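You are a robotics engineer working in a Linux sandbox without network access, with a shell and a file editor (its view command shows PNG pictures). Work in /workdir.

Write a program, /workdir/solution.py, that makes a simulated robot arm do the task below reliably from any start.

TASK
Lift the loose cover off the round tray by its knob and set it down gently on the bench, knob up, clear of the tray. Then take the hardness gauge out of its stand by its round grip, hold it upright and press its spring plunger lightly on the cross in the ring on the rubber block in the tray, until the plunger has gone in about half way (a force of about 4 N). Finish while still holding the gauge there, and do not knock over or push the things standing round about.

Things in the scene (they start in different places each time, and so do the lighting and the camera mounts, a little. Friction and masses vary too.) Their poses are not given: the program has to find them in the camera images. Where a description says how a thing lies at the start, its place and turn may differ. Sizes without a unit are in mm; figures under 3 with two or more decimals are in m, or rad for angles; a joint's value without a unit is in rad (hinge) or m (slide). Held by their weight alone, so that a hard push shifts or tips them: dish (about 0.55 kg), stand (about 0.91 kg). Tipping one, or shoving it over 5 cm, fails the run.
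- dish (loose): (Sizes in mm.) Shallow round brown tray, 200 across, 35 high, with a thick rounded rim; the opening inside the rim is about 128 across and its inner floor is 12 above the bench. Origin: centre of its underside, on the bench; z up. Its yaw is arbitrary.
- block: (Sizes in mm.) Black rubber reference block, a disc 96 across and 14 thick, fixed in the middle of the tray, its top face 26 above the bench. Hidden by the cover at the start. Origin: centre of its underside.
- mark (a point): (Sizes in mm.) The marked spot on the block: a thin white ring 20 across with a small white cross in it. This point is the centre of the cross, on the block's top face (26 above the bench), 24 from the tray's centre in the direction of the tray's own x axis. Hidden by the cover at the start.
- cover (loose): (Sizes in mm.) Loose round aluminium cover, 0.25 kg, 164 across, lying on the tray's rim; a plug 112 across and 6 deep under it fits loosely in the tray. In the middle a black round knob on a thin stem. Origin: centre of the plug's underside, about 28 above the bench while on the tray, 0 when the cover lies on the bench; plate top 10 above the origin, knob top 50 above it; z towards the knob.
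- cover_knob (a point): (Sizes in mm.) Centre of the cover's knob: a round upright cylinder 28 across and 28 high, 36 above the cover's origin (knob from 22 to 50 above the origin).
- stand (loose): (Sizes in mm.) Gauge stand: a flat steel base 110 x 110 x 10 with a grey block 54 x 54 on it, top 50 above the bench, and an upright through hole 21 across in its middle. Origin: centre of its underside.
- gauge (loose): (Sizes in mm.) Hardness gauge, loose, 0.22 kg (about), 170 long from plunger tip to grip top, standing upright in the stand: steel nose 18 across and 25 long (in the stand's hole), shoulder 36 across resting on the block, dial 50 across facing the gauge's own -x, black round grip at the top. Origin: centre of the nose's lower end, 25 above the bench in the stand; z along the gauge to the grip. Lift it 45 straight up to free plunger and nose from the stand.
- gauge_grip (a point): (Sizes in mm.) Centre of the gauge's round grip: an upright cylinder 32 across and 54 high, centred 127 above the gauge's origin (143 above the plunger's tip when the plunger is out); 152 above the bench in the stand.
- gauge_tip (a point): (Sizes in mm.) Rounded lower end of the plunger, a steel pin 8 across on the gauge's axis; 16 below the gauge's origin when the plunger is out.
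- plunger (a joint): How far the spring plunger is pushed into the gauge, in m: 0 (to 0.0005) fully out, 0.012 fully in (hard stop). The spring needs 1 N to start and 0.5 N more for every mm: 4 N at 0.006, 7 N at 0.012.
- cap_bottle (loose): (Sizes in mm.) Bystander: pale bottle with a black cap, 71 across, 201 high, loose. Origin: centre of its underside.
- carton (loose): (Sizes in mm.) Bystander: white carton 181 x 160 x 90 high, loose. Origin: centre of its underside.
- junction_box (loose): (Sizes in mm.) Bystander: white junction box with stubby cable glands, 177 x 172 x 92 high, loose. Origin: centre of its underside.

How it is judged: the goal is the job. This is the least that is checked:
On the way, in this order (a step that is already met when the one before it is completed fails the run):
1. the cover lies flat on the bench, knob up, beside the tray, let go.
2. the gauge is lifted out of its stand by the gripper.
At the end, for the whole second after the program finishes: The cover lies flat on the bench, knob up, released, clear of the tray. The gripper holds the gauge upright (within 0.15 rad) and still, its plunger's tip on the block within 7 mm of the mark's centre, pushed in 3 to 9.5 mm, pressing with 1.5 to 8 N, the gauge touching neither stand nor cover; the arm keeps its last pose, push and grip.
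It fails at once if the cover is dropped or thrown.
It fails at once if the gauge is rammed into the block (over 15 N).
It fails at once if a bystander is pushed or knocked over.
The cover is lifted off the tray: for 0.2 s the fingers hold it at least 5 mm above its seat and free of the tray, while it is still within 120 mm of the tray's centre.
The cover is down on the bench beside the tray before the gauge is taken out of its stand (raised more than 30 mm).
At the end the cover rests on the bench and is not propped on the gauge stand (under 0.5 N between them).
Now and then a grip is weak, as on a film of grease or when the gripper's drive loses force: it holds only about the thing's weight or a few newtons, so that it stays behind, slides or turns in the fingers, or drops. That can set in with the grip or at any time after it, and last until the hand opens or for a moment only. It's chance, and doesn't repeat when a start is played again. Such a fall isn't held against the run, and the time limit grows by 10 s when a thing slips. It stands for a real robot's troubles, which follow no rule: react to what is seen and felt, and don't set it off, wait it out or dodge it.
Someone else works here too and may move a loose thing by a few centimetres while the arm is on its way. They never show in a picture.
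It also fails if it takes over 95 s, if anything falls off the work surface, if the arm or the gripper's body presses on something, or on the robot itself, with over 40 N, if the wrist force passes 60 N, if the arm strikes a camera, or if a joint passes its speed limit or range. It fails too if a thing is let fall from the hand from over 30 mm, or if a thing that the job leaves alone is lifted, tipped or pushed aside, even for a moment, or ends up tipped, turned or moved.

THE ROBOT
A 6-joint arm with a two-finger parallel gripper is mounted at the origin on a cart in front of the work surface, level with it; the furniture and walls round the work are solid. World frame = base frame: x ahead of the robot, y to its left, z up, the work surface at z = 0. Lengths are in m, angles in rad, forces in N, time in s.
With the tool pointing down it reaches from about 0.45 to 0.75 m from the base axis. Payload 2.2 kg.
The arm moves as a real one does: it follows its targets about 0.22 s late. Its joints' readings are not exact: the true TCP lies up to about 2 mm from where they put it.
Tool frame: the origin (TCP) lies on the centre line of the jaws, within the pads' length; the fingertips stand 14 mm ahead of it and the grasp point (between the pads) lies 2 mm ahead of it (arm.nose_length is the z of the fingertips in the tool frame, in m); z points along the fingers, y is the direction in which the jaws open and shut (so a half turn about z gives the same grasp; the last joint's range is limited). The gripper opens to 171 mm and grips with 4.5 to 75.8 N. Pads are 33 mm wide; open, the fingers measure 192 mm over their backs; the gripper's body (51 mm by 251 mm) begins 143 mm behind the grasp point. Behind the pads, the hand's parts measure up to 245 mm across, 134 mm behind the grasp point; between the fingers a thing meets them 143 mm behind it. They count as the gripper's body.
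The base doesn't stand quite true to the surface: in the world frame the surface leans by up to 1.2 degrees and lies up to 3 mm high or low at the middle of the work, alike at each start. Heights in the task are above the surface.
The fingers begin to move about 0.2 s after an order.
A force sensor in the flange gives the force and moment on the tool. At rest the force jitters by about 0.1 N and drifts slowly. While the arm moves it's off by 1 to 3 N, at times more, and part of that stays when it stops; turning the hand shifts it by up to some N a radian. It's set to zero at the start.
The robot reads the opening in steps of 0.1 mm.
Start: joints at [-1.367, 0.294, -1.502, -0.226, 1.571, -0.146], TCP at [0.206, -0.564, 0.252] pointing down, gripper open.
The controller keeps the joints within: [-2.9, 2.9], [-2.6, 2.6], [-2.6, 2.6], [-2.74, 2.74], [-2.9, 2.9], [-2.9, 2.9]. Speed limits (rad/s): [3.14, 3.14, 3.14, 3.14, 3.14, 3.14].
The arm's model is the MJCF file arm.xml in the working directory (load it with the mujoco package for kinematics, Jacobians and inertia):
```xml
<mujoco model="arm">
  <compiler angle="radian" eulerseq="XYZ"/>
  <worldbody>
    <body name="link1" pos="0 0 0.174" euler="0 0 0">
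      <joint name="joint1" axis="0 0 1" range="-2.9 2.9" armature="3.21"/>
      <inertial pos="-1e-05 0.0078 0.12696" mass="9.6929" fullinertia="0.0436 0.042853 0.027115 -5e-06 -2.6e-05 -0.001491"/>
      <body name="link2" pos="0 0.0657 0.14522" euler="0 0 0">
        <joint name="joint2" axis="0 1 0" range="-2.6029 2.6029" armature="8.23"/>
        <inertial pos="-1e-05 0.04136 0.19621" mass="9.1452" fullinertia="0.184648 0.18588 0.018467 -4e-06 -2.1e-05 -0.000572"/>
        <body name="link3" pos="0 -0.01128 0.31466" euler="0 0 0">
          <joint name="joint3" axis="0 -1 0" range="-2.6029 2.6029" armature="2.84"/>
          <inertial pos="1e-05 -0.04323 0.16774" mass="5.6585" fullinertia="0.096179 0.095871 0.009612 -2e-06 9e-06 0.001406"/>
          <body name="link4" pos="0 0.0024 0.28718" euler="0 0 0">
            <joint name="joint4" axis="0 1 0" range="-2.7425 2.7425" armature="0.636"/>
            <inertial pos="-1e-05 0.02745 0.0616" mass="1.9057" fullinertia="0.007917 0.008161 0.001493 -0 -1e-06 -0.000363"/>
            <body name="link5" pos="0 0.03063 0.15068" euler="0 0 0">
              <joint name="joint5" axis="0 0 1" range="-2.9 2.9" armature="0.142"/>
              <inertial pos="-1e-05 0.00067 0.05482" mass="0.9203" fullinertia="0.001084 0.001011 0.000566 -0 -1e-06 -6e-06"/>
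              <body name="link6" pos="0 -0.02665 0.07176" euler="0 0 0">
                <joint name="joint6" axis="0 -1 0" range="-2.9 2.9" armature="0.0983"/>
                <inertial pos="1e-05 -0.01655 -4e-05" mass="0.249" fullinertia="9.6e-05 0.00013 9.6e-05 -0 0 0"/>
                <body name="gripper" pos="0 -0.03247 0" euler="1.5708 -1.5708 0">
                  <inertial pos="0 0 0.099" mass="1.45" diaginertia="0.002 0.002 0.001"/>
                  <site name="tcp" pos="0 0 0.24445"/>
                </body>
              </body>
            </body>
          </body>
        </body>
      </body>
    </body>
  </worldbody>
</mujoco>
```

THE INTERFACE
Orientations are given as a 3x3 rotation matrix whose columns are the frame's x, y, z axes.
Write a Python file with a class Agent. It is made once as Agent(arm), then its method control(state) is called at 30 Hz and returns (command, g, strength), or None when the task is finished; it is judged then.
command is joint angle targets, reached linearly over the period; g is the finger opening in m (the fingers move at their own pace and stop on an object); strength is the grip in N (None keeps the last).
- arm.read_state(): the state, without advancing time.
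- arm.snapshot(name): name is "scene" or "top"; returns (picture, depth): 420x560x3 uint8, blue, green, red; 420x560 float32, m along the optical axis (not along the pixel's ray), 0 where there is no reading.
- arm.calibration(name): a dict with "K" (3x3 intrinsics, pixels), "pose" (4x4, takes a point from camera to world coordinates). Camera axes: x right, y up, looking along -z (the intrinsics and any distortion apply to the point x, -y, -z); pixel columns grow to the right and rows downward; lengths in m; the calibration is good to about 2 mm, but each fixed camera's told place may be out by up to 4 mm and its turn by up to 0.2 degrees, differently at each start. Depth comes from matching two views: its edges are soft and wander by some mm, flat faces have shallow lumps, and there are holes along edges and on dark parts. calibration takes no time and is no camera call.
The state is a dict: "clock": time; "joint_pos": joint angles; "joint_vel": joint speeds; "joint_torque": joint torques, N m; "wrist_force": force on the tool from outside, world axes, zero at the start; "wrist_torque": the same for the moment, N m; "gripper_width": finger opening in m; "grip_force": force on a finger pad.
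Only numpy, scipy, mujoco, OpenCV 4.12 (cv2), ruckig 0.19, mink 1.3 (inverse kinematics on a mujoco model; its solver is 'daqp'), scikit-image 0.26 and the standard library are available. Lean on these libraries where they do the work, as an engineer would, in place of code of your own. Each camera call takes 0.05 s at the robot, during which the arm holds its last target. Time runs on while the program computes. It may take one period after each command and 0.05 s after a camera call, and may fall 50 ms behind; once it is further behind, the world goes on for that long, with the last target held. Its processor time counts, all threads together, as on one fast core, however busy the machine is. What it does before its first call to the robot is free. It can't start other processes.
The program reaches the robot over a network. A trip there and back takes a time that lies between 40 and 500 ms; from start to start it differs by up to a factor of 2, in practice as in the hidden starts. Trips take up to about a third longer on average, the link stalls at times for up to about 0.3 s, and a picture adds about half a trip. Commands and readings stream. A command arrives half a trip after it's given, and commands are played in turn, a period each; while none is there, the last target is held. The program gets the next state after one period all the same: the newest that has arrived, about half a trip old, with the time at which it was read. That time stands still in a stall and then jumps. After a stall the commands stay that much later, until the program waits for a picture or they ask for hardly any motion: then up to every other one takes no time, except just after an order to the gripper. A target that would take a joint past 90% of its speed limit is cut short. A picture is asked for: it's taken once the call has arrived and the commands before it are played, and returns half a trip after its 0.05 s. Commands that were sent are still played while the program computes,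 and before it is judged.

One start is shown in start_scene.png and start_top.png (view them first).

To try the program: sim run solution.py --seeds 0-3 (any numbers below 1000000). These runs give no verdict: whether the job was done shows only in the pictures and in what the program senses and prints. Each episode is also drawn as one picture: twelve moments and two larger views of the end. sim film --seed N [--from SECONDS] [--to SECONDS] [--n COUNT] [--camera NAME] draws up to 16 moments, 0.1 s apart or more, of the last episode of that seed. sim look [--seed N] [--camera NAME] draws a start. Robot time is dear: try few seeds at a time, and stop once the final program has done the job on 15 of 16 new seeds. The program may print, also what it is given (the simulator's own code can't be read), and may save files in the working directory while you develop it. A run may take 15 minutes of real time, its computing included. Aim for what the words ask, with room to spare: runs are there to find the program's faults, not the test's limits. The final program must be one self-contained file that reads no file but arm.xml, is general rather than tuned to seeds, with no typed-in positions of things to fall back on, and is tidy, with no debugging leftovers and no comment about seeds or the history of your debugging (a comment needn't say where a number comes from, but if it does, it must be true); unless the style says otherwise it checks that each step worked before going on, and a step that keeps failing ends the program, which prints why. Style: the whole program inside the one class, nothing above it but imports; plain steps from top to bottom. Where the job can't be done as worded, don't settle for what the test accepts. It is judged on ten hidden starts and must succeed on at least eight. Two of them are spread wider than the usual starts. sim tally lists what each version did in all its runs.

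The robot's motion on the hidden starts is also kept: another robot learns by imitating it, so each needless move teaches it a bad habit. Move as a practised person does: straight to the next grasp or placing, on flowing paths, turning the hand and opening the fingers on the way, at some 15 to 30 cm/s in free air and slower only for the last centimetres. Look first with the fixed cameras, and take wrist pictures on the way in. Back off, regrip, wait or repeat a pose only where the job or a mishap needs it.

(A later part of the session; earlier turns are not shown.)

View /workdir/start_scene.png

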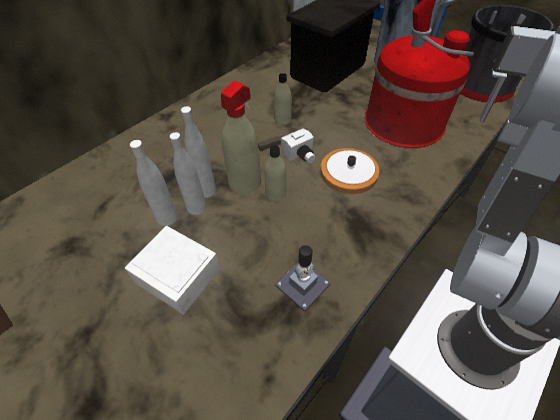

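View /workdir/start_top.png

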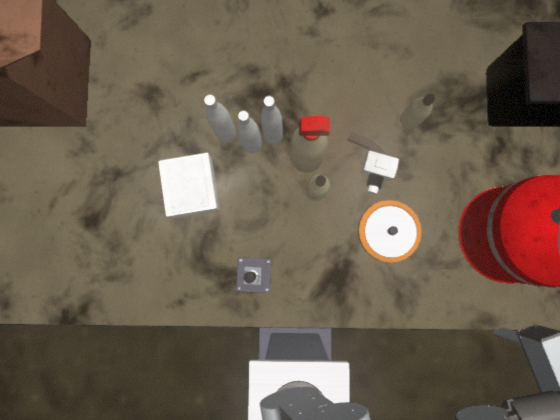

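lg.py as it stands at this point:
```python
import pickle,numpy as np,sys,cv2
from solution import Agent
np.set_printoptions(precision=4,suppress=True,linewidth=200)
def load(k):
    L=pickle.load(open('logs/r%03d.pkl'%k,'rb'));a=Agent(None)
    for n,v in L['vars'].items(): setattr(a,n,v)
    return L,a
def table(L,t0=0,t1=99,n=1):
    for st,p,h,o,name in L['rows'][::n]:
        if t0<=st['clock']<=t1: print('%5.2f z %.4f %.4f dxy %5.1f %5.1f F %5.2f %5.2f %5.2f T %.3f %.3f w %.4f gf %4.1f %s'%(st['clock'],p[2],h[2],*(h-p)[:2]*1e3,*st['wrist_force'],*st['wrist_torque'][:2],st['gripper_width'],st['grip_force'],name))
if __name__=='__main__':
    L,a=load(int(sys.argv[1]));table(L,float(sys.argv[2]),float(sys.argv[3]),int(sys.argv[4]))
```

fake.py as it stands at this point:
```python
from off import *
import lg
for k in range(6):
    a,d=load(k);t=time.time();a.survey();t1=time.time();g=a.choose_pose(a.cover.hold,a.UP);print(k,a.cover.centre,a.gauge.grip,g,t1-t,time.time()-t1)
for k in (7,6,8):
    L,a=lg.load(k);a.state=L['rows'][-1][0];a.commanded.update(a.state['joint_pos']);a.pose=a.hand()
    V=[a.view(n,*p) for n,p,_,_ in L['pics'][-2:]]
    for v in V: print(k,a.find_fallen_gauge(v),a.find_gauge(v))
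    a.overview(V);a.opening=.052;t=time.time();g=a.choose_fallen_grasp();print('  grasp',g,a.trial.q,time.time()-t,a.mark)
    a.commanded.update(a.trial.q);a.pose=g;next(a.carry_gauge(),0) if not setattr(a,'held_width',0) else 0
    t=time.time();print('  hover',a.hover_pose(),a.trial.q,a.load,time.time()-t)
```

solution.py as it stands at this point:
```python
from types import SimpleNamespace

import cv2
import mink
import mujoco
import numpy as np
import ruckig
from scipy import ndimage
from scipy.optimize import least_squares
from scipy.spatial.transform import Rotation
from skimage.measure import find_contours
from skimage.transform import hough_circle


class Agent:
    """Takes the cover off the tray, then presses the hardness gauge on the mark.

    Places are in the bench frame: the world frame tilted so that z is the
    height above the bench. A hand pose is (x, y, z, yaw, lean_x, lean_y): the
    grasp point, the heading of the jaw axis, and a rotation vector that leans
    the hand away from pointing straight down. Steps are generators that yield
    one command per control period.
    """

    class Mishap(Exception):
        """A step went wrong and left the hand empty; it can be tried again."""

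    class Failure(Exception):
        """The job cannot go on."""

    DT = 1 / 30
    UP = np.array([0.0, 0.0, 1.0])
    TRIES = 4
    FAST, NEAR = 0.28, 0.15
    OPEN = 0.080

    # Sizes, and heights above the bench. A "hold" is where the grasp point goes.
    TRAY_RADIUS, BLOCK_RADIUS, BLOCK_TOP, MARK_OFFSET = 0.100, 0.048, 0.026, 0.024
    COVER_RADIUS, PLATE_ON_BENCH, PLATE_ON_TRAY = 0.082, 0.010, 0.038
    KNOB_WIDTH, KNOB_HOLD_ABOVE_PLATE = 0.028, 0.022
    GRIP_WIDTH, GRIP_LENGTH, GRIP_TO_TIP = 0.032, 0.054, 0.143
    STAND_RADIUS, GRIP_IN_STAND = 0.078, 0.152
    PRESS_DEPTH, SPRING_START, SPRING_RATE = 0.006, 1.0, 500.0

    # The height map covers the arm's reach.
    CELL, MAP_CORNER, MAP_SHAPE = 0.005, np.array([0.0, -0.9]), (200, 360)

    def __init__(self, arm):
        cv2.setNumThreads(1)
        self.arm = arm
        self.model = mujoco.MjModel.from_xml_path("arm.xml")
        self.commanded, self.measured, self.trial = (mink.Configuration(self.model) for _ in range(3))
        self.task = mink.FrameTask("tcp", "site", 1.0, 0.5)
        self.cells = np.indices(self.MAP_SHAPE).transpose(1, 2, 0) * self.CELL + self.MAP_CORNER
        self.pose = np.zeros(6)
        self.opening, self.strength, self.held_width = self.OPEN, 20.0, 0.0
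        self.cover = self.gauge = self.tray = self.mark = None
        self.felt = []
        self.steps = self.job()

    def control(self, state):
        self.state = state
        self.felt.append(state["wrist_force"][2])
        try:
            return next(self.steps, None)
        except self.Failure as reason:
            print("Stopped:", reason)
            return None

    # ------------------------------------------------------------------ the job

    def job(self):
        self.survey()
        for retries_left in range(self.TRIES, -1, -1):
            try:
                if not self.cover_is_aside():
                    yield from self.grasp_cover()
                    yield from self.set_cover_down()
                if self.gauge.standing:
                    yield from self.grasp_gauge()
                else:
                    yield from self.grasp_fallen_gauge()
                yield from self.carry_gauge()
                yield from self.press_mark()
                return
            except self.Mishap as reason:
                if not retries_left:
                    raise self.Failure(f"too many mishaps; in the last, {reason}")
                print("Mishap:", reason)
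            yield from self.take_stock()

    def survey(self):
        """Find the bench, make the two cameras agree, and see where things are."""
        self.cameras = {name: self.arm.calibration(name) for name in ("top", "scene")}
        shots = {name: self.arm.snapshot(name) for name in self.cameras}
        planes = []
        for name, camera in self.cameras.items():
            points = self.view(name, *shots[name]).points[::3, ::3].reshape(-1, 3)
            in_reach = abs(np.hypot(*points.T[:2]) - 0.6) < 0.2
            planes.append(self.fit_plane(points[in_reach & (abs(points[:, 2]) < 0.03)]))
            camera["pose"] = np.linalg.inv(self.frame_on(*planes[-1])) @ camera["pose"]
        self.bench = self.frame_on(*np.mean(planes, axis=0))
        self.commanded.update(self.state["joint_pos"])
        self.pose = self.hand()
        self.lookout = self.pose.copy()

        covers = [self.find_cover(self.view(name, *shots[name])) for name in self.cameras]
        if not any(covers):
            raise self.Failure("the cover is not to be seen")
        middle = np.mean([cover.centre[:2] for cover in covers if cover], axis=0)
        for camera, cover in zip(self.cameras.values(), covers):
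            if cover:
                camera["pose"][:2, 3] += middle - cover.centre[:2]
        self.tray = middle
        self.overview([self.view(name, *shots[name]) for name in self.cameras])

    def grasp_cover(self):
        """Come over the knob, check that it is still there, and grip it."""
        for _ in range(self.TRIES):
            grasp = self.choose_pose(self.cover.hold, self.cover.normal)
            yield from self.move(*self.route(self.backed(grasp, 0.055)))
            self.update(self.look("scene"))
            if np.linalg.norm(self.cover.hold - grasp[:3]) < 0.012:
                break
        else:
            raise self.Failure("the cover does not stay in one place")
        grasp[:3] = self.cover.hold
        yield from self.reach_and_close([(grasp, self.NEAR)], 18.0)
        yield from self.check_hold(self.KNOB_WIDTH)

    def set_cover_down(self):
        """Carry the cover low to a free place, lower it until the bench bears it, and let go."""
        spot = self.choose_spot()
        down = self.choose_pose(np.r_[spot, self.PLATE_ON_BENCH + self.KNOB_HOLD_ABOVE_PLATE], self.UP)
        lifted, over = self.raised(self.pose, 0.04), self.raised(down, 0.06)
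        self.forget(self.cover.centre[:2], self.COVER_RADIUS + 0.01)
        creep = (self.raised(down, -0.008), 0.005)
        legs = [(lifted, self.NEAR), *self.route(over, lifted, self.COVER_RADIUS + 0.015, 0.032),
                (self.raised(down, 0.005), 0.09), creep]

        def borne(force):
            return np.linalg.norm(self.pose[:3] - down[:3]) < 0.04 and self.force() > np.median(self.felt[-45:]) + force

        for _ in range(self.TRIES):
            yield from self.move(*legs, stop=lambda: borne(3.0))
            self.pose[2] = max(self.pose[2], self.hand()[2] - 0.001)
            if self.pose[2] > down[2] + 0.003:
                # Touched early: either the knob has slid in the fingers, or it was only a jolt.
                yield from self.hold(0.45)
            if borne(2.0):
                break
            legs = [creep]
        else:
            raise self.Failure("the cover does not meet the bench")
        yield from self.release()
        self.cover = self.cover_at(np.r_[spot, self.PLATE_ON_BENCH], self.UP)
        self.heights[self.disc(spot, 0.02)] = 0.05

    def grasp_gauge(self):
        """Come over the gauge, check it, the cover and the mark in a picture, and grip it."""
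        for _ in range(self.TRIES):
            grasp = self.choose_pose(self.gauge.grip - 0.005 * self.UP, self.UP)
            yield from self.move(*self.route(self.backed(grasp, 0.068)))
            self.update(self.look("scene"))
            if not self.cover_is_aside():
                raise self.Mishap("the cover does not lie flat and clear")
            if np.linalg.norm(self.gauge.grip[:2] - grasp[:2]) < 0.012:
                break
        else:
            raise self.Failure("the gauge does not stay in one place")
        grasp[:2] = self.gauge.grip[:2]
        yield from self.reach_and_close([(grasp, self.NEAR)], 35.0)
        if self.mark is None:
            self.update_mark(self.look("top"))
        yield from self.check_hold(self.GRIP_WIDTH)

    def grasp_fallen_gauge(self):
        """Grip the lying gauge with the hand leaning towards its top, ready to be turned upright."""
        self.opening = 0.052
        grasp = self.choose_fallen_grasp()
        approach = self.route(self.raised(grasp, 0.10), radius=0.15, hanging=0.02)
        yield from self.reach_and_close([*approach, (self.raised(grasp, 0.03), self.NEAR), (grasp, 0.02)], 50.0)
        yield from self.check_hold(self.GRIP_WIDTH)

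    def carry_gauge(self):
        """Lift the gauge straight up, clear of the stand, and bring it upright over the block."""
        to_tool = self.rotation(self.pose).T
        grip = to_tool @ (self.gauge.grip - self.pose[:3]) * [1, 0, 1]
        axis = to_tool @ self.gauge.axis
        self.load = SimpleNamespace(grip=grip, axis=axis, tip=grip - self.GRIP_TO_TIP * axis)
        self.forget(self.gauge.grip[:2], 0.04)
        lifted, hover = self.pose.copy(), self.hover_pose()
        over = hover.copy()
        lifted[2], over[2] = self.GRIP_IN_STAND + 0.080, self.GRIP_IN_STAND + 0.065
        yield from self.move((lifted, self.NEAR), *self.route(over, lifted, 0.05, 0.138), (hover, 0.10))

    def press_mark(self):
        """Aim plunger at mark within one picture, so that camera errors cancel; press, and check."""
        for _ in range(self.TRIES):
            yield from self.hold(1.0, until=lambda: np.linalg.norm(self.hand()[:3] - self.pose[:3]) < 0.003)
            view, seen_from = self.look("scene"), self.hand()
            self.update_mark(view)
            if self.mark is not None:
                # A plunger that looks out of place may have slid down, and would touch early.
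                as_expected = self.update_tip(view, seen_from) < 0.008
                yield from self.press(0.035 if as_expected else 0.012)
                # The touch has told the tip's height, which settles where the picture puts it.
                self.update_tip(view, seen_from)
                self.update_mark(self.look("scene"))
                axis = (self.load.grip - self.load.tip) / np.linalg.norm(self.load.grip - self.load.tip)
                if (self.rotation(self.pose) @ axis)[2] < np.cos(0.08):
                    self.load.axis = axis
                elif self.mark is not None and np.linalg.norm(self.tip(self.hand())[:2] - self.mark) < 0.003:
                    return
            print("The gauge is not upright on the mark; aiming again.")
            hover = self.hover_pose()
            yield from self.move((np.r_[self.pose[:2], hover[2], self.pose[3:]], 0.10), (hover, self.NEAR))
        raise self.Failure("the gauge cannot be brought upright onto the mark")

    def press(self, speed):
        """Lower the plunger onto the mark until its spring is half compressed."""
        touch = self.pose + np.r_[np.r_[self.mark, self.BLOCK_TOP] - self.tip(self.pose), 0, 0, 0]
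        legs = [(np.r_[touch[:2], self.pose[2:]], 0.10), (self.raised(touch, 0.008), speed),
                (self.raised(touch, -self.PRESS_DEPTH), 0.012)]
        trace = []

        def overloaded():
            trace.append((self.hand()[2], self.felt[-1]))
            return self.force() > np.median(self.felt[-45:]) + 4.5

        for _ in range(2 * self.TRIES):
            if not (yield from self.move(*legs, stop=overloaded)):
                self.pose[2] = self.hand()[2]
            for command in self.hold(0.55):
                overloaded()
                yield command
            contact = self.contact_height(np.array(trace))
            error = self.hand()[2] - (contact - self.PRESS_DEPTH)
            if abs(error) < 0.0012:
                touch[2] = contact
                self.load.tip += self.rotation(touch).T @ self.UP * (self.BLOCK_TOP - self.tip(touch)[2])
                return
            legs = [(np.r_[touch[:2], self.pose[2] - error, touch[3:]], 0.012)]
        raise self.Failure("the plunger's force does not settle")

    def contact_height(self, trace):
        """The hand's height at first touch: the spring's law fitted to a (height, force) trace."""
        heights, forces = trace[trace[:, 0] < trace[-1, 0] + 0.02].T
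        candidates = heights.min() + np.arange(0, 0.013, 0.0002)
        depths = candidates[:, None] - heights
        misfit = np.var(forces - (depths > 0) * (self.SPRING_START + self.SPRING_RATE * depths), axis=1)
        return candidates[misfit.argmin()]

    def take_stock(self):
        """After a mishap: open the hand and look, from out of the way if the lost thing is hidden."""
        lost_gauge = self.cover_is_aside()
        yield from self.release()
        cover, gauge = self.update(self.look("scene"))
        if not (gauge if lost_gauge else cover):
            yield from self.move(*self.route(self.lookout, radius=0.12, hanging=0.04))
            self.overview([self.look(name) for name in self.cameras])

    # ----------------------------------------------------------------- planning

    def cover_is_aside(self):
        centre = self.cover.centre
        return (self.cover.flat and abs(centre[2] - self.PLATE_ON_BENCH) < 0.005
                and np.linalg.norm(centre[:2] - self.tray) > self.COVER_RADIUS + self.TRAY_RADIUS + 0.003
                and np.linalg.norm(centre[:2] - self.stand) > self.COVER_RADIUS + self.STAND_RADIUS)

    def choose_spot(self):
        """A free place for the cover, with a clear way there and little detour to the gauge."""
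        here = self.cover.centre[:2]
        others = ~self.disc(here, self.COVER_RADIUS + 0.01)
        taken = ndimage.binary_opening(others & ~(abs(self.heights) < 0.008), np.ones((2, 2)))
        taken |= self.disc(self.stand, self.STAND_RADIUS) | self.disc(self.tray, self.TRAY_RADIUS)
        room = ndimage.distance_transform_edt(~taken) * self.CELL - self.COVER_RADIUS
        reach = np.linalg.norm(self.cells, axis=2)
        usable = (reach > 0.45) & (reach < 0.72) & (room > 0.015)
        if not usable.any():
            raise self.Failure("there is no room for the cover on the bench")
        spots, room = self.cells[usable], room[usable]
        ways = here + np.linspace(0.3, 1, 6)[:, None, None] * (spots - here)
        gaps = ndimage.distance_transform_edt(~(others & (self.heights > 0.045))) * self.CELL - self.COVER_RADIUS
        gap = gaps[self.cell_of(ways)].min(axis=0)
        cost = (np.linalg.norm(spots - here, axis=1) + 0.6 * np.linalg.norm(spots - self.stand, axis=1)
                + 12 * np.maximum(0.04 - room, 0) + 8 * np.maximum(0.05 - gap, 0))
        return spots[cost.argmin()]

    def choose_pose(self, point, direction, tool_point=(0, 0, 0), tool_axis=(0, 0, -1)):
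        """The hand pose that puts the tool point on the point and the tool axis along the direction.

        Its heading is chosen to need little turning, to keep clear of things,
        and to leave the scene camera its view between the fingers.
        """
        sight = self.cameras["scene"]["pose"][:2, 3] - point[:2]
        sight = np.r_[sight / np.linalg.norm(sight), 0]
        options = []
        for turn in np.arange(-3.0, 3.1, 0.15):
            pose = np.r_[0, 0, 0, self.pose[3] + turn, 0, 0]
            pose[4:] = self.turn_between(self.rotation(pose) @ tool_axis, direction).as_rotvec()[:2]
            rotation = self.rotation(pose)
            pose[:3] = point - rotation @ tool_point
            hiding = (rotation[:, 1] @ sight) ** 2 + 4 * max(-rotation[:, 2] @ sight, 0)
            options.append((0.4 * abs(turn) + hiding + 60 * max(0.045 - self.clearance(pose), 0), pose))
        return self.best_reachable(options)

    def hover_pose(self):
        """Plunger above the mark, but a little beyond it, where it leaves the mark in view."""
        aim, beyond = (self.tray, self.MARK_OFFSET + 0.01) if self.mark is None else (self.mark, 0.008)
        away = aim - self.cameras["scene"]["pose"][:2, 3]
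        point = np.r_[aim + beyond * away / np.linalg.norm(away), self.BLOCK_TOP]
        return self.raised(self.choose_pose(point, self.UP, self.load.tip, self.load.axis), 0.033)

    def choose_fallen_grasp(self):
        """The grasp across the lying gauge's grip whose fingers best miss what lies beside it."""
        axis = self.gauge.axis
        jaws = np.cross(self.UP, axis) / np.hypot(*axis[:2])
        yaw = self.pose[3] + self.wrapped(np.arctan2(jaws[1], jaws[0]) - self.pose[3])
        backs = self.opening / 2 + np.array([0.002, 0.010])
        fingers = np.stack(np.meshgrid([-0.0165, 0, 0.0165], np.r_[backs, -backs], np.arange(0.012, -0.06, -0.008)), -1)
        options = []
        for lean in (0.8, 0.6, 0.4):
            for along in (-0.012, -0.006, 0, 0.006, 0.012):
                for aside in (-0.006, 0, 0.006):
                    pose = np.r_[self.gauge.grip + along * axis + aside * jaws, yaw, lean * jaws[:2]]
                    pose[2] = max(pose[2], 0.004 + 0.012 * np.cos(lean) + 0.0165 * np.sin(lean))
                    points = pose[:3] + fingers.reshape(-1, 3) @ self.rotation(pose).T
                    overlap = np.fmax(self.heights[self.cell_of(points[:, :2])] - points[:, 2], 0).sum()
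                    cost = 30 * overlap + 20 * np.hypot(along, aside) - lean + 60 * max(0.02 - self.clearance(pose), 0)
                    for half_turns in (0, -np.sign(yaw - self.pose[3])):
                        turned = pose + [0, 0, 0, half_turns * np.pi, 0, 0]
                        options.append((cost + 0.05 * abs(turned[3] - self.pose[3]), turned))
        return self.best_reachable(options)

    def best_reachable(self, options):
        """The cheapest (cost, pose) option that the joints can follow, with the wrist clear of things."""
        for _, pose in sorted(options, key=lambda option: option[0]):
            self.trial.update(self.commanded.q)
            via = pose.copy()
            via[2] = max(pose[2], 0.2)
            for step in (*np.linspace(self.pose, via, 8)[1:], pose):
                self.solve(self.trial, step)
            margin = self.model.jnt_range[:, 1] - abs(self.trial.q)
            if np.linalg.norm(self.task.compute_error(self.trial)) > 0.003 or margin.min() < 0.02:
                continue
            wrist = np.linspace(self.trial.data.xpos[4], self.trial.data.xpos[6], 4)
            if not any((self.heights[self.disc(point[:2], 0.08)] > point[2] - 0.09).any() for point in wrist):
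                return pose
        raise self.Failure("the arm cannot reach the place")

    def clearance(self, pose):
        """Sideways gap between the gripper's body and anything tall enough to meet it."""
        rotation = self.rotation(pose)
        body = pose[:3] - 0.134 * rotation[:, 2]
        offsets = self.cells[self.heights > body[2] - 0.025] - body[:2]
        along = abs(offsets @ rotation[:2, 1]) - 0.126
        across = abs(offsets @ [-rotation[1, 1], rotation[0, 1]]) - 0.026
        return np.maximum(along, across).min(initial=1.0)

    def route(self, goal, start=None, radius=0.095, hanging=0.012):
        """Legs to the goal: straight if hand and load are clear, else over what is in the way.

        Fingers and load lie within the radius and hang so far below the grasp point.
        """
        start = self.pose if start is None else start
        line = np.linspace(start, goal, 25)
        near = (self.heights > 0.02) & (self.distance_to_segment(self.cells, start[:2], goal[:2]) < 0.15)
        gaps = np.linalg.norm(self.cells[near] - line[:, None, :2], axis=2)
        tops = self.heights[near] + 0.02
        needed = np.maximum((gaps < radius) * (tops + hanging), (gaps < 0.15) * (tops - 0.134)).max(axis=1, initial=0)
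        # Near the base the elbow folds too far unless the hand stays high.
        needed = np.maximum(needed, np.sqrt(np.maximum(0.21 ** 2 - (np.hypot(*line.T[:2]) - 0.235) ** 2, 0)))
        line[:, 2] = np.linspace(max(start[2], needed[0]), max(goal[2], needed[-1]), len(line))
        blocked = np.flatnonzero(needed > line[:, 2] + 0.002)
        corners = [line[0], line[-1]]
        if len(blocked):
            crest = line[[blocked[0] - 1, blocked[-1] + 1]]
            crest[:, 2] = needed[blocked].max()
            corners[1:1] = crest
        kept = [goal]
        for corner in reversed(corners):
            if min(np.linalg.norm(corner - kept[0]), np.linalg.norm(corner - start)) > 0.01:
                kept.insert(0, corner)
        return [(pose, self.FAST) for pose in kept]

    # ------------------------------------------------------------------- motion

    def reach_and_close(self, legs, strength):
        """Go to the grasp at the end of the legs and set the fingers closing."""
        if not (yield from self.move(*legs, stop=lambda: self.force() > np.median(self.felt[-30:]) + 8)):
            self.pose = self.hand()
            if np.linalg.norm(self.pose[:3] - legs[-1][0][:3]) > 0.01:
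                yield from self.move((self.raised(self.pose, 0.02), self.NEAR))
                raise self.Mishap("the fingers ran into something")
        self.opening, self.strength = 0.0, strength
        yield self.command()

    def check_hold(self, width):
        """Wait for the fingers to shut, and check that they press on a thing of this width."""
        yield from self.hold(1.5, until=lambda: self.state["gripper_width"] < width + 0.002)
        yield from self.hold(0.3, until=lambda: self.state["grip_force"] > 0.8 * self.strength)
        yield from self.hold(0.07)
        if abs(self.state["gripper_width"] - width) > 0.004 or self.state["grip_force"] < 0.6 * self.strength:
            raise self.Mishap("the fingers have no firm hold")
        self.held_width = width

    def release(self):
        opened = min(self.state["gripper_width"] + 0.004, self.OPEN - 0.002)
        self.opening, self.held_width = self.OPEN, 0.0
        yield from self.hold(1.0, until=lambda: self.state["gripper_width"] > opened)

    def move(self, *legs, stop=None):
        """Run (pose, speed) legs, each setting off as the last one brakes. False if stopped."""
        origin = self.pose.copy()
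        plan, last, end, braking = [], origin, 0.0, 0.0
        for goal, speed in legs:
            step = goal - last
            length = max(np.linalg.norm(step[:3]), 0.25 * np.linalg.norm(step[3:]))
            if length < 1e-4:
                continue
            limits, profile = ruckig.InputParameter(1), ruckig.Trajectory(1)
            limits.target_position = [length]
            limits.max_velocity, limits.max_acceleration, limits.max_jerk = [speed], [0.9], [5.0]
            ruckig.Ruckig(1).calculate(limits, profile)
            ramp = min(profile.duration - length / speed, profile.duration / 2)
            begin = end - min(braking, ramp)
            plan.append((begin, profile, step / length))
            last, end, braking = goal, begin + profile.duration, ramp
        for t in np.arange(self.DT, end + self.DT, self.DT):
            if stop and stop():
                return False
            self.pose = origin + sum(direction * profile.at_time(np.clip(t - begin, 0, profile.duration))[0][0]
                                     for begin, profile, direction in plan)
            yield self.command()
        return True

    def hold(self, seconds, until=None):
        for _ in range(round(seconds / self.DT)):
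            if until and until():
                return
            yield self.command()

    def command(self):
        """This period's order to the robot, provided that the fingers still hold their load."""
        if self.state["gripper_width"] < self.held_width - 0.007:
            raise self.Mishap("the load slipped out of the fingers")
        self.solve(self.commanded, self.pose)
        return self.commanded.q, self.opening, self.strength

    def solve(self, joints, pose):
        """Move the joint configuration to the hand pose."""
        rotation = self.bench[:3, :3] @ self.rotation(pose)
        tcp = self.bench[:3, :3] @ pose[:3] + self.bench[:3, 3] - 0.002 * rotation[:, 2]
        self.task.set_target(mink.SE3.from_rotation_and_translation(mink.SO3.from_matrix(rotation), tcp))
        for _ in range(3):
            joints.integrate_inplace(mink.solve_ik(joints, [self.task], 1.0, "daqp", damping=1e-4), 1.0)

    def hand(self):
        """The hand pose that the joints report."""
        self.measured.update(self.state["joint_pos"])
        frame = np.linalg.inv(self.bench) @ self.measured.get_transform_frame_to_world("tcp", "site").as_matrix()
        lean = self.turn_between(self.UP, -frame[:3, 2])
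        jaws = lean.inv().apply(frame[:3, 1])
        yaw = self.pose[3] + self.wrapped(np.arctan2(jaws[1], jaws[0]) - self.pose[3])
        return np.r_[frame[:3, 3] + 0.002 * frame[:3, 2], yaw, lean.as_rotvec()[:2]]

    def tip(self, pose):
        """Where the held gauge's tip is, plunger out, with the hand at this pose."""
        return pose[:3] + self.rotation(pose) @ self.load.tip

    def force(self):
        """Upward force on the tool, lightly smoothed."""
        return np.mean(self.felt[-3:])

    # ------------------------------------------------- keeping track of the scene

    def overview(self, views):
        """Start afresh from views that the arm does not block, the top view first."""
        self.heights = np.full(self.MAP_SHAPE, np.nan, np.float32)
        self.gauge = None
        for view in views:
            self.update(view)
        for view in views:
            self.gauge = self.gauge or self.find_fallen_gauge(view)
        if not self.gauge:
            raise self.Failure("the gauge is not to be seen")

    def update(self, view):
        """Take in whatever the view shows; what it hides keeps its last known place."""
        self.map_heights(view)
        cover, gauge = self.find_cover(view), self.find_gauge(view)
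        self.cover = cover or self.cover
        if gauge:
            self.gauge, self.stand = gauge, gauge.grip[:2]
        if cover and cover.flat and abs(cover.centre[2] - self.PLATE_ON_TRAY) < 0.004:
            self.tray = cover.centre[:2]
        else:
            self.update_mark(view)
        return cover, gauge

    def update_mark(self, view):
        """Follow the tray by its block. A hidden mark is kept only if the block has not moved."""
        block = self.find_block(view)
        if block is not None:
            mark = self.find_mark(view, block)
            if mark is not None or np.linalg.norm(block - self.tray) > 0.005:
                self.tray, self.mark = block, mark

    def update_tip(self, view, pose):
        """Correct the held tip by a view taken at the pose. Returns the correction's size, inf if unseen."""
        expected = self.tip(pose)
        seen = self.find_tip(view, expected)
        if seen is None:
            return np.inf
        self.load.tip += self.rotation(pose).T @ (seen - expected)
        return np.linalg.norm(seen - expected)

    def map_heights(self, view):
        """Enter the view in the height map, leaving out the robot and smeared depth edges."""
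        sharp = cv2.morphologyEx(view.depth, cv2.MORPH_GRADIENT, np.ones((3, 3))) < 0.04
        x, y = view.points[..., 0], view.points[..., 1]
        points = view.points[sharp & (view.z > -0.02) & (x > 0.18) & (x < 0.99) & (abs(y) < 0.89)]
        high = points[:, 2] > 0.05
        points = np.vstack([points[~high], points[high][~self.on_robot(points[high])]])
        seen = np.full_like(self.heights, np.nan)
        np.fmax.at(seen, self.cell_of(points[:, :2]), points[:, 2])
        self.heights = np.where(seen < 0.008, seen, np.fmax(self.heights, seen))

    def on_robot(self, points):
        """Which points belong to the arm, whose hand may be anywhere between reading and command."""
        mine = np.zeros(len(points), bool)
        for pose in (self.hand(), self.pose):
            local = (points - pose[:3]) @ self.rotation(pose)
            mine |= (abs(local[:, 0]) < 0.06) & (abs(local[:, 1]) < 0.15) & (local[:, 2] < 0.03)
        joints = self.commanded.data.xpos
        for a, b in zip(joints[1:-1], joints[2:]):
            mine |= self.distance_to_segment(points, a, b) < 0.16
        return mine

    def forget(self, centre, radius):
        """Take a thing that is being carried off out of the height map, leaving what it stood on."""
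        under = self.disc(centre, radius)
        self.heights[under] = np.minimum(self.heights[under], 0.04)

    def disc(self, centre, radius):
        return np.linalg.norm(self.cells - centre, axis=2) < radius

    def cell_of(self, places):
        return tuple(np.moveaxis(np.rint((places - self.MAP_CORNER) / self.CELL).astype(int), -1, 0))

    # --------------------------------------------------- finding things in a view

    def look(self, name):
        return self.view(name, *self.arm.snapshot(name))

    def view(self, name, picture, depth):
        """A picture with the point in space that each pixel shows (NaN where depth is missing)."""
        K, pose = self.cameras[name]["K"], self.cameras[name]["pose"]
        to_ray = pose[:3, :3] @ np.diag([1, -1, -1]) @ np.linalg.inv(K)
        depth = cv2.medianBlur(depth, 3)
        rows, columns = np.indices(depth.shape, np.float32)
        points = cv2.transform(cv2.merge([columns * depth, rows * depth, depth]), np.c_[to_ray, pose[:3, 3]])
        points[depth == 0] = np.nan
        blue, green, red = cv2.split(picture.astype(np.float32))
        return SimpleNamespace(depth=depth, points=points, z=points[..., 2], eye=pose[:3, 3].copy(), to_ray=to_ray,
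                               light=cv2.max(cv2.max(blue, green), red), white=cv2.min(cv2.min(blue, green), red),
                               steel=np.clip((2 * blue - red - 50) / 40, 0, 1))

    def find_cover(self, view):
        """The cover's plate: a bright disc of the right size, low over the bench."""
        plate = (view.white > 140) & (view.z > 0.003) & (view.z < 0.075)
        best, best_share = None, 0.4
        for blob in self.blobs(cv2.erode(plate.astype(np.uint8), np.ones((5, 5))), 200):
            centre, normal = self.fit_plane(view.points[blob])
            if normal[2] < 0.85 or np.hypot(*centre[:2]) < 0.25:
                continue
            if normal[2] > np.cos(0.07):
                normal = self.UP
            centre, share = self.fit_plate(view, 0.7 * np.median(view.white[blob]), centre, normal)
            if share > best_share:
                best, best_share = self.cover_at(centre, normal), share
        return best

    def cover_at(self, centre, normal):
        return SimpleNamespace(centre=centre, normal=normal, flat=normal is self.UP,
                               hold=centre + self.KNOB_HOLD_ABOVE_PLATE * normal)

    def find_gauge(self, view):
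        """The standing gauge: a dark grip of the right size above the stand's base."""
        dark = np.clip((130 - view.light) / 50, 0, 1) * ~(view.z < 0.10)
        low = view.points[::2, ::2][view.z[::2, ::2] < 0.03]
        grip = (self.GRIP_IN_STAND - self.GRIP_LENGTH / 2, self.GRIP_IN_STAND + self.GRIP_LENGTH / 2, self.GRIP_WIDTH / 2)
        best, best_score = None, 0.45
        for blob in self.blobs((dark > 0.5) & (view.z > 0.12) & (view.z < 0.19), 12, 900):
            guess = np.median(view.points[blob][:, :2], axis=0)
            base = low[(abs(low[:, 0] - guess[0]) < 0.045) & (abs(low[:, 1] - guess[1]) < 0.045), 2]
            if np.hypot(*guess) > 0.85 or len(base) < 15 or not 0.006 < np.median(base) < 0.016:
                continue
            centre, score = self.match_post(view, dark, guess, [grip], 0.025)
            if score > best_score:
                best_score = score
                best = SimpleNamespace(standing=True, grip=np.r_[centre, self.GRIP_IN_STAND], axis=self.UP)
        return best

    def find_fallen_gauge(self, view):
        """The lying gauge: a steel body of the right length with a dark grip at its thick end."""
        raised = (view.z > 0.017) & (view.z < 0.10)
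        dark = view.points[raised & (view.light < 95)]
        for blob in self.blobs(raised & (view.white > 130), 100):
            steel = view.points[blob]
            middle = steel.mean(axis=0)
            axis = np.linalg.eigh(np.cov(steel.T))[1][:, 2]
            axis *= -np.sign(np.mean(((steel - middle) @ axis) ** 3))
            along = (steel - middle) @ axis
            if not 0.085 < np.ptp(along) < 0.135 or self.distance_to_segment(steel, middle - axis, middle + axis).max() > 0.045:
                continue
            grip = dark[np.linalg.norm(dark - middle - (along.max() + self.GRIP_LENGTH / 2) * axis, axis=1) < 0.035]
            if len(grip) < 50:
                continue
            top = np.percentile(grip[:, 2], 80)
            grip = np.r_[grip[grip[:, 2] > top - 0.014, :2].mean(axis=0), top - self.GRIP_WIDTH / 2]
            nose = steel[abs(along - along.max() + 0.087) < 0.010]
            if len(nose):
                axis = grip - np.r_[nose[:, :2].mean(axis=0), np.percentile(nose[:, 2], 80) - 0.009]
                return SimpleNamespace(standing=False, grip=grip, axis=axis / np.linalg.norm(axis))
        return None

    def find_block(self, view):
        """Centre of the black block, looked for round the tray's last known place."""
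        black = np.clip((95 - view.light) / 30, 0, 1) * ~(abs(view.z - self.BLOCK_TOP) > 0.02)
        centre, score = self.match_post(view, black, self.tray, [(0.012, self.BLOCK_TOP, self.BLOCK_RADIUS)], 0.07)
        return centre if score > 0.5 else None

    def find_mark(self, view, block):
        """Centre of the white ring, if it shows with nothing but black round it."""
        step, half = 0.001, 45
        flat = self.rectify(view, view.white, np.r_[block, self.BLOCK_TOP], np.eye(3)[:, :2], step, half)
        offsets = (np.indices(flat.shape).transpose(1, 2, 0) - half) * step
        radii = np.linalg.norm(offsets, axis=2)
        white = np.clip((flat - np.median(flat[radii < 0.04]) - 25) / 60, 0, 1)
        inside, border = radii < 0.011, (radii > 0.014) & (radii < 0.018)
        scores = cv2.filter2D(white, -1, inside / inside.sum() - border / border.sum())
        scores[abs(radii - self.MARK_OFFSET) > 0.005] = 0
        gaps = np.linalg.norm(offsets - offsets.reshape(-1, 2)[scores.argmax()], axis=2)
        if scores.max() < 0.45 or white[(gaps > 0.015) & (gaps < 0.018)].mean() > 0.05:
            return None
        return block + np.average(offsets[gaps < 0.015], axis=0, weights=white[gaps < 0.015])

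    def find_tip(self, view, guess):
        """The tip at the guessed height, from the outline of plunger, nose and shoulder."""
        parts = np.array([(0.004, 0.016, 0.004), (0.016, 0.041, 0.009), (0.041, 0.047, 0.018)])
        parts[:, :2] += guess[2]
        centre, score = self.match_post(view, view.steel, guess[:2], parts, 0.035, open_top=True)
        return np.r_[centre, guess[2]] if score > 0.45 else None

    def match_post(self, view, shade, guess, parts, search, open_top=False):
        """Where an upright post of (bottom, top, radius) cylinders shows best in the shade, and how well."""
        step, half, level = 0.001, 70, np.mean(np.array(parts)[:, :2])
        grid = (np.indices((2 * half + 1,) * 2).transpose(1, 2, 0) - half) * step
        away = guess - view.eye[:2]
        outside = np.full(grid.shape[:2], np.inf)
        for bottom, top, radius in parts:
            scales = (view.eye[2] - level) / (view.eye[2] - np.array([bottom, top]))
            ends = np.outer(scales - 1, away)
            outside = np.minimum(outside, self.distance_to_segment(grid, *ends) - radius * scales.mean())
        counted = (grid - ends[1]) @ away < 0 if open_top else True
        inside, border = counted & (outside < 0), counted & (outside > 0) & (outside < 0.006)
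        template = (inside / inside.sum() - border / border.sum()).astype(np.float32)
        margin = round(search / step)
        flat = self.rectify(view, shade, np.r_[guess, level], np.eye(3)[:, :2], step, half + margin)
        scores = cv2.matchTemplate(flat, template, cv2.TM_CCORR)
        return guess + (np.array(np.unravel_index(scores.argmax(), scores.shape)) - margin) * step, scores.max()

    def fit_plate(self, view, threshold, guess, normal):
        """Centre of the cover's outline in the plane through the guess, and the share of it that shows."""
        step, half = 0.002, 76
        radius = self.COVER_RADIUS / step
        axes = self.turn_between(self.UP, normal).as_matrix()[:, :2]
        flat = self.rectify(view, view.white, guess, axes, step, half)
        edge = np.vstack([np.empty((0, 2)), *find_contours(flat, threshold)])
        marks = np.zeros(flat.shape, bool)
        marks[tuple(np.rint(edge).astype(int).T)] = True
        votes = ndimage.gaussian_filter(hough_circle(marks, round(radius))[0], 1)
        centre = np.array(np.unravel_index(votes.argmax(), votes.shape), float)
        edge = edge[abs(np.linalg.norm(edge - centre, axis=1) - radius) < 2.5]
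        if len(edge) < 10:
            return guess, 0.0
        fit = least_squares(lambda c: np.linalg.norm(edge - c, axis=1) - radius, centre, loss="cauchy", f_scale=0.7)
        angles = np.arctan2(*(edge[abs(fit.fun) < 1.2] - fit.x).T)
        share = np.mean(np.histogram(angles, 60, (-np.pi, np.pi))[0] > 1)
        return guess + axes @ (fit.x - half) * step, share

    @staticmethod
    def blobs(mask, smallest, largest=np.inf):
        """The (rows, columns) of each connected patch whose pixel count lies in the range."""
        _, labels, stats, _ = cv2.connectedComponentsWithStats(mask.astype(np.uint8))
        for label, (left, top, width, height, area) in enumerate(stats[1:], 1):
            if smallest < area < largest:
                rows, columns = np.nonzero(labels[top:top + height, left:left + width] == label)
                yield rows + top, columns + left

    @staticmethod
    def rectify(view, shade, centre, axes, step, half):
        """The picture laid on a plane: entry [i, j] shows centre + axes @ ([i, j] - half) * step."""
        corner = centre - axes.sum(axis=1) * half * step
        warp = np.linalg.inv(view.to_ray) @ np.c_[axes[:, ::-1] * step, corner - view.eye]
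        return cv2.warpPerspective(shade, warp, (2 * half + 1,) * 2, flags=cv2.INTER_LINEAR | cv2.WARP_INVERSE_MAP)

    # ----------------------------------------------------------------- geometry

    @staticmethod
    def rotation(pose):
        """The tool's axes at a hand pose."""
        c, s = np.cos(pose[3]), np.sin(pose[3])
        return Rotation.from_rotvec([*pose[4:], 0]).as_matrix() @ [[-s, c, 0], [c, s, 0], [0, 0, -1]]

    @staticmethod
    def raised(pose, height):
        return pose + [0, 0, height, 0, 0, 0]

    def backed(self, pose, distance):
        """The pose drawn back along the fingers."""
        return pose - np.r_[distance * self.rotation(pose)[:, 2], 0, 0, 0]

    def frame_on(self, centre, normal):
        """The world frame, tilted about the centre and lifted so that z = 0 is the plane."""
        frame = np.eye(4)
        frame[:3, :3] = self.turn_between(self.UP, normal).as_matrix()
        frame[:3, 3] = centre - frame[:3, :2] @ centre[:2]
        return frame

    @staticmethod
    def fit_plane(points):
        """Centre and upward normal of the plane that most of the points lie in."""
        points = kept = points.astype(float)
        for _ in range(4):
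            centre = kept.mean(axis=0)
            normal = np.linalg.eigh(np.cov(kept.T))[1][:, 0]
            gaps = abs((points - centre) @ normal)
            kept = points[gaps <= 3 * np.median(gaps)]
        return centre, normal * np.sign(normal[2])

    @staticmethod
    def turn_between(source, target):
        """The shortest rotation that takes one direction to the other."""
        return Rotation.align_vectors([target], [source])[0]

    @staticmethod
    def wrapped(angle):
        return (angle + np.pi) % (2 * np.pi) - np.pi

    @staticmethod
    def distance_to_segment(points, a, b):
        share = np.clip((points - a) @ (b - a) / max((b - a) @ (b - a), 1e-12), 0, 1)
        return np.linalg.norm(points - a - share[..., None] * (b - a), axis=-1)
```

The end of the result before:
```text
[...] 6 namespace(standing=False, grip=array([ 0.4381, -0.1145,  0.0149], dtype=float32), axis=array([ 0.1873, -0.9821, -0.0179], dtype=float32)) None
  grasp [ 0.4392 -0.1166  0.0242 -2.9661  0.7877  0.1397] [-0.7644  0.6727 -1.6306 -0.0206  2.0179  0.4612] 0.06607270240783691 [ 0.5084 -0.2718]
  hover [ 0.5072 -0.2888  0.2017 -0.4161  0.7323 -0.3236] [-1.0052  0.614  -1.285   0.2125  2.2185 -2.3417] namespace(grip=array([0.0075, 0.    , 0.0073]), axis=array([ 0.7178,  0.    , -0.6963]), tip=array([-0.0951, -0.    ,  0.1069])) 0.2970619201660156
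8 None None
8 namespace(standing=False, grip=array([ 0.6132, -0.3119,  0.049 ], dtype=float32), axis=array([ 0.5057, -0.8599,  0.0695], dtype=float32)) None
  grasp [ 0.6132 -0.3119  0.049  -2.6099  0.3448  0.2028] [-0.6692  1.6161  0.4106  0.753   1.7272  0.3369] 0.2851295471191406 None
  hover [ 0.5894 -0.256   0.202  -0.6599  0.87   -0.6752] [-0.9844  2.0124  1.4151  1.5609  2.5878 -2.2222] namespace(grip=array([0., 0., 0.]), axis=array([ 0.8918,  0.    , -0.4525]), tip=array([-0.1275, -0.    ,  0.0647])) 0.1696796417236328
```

```bash
cd /workdir; python - <<'E'
s=open('solution.py').read()
s=s.replace('''            for step in (*np.linspace(self.pose, via, 8)[1:], pose):
                self.solve(self.trial, step)
            margin = self.model.jnt_range[:, 1] - abs(self.trial.q)
            if np.linalg.norm(self.task.compute_error(self.trial)) > 0.003 or margin.min() < 0.02:
                continue
''','''            bend = np.inf
            for step in (*np.linspace(self.pose, via, 8)[1:], pose):
                self.solve(self.trial, step)
                # Neither the elbow nor the wrist may straighten, where the arm is singular.
                bend = min(bend, -self.trial.q[2], np.sin(self.trial.q[4]))
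            margin = self.model.jnt_range[:, 1] - abs(self.trial.q)
            if np.linalg.norm(self.task.compute_error(self.trial)) > 0.003 or margin.min() < 0.02 or bend < 0.3:
                continue
''')
open('solution.py','w').write(s)
E
python - <<'E'
from lg import *
L,a=load(8)
for n,p,_,_ in L['pics'][-2:]:
  view=a.view(n,*p);raised = (view.z > 0.017) & (view.z < 0.10);dark = view.points[raised & (view.light < 95)]
  for blob in a.blobs(raised & (view.white > 130), 100):
    steel = view.points[blob];middle = steel.mean(axis=0);axis = np.linalg.eigh(np.cov(steel.T))[1][:, 2];sk=np.mean(((steel - middle) @ axis) ** 3);axis*=-np.sign(sk);al=(steel - middle) @ axis
    print(n,len(steel),middle,axis,np.ptp(al),sk,a.distance_to_segment(steel, middle - axis, middle + axis).max(),(np.linalg.norm(dark - middle - (al.max() +.027) * axis, axis=1) < 0.035).sum())
E
python fake.py | tail -4
```

```text
top 3085 [0.7179 0.3372 0.0849] [-0.8933 -0.4494 -0.012 ] 0.2056453852573475 -9.33564392000343e-06 0.10889587932518148 0
top 720 [ 0.754  -0.3374  0.0734] [-0.1967  0.9743  0.1097] 0.12755819201205207 -8.269247881670754e-06 0.0637001267297011 0
top 365 [ 0.5772 -0.2528  0.0544] [ 0.4811 -0.8665  0.1331] 0.11489413784428404 8.648549557811124e-06 0.046507915206139935 144
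top 267 [0.461  0.0491 0.0442] [-0.7578  0.6513  0.0404] 0.07292675569282925 -9.222803837965066e-08 0.04394918318141905 0
scene 527 [ 0.7488 -0.3227  0.0676] [-0.0692  0.9317 -0.3567] 0.1283992599455757 -1.8058324960428607e-05 0.06444441003615188 0
scene 261 [ 0.5752 -0.2478  0.0554] [ 0.4582 -0.8721  0.1717] 0.11199721061815038 4.786026354088012e-06 0.03161691215511051 105
scene 120 [0.8649 0.1081 0.0632] [ 0.0195 -0.0662  0.9976] 0.0827939901995457 -1.8782695064357503e-07 0.015466114023842365 0
scene 235 [0.8414 0.1821 0.0612] [-0.0227 -0.0255  0.9994] 0.08242770461642114 -7.349985404718257e-07 0.04526622640344204 0
scene 4654 [0.7166 0.3454 0.081 ] [-0.9633  0.2683 -0.0039] 0.3145535831069563 -0.00023529506465846673 0.12703565887645935 0
scene 293 [0.4622 0.0472 0.0475] [-0.5331  0.8335  0.1453] 0.09036786014526119 -2.2356577642853516e-06 0.037104732544406424 12
  grasp [ 0.4392 -0.1166  0.0242 -2.9661  0.7877  0.1397] [-0.7644  0.6727 -1.6306 -0.0206  2.0179  0.4612] 0.03753852844238281 [ 0.5084 -0.2718]
  hover [ 0.5072 -0.2888  0.2017 -0.4161  0.7323 -0.3236] [-1.0052  0.614  -1.285   0.2125  2.2185 -2.3417] namespace(grip=array([0.0075, 0.    , 0.0073]), axis=array([ 0.7178,  0.    , -0.6963]), tip=array([-0.0951, -0.    ,  0.1069])) 0.1550922393798828
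8 None None
8 namespace(standing=False, grip=array([ 0.6132, -0.3119,  0.049 ], dtype=float32), axis=array([ 0.5057, -0.8599,  0.0695], dtype=float32)) None
Traceback (most recent call last):
  File "/workdir/fake.py", line 9, in <module>
    a.overview(V);a.opening=.052;t=time.time();g=a.choose_fallen_grasp();print('  grasp',g,a.trial.q,time.time()-t,a.mark)
                                                 ~~~~~~~~~~~~~~~~~~~~~^^
  File "/workdir/solution.py", line 334, in choose_fallen_grasp
    return self.best_reachable(options)
           ~~~~~~~~~~~~~~~~~~~^^^^^^^^^
  File "/workdir/solution.py", line 353, in best_reachable
    raise self.Failure("the arm cannot reach the place")
solution.Agent.Failure: the arm cannot reach the place
```

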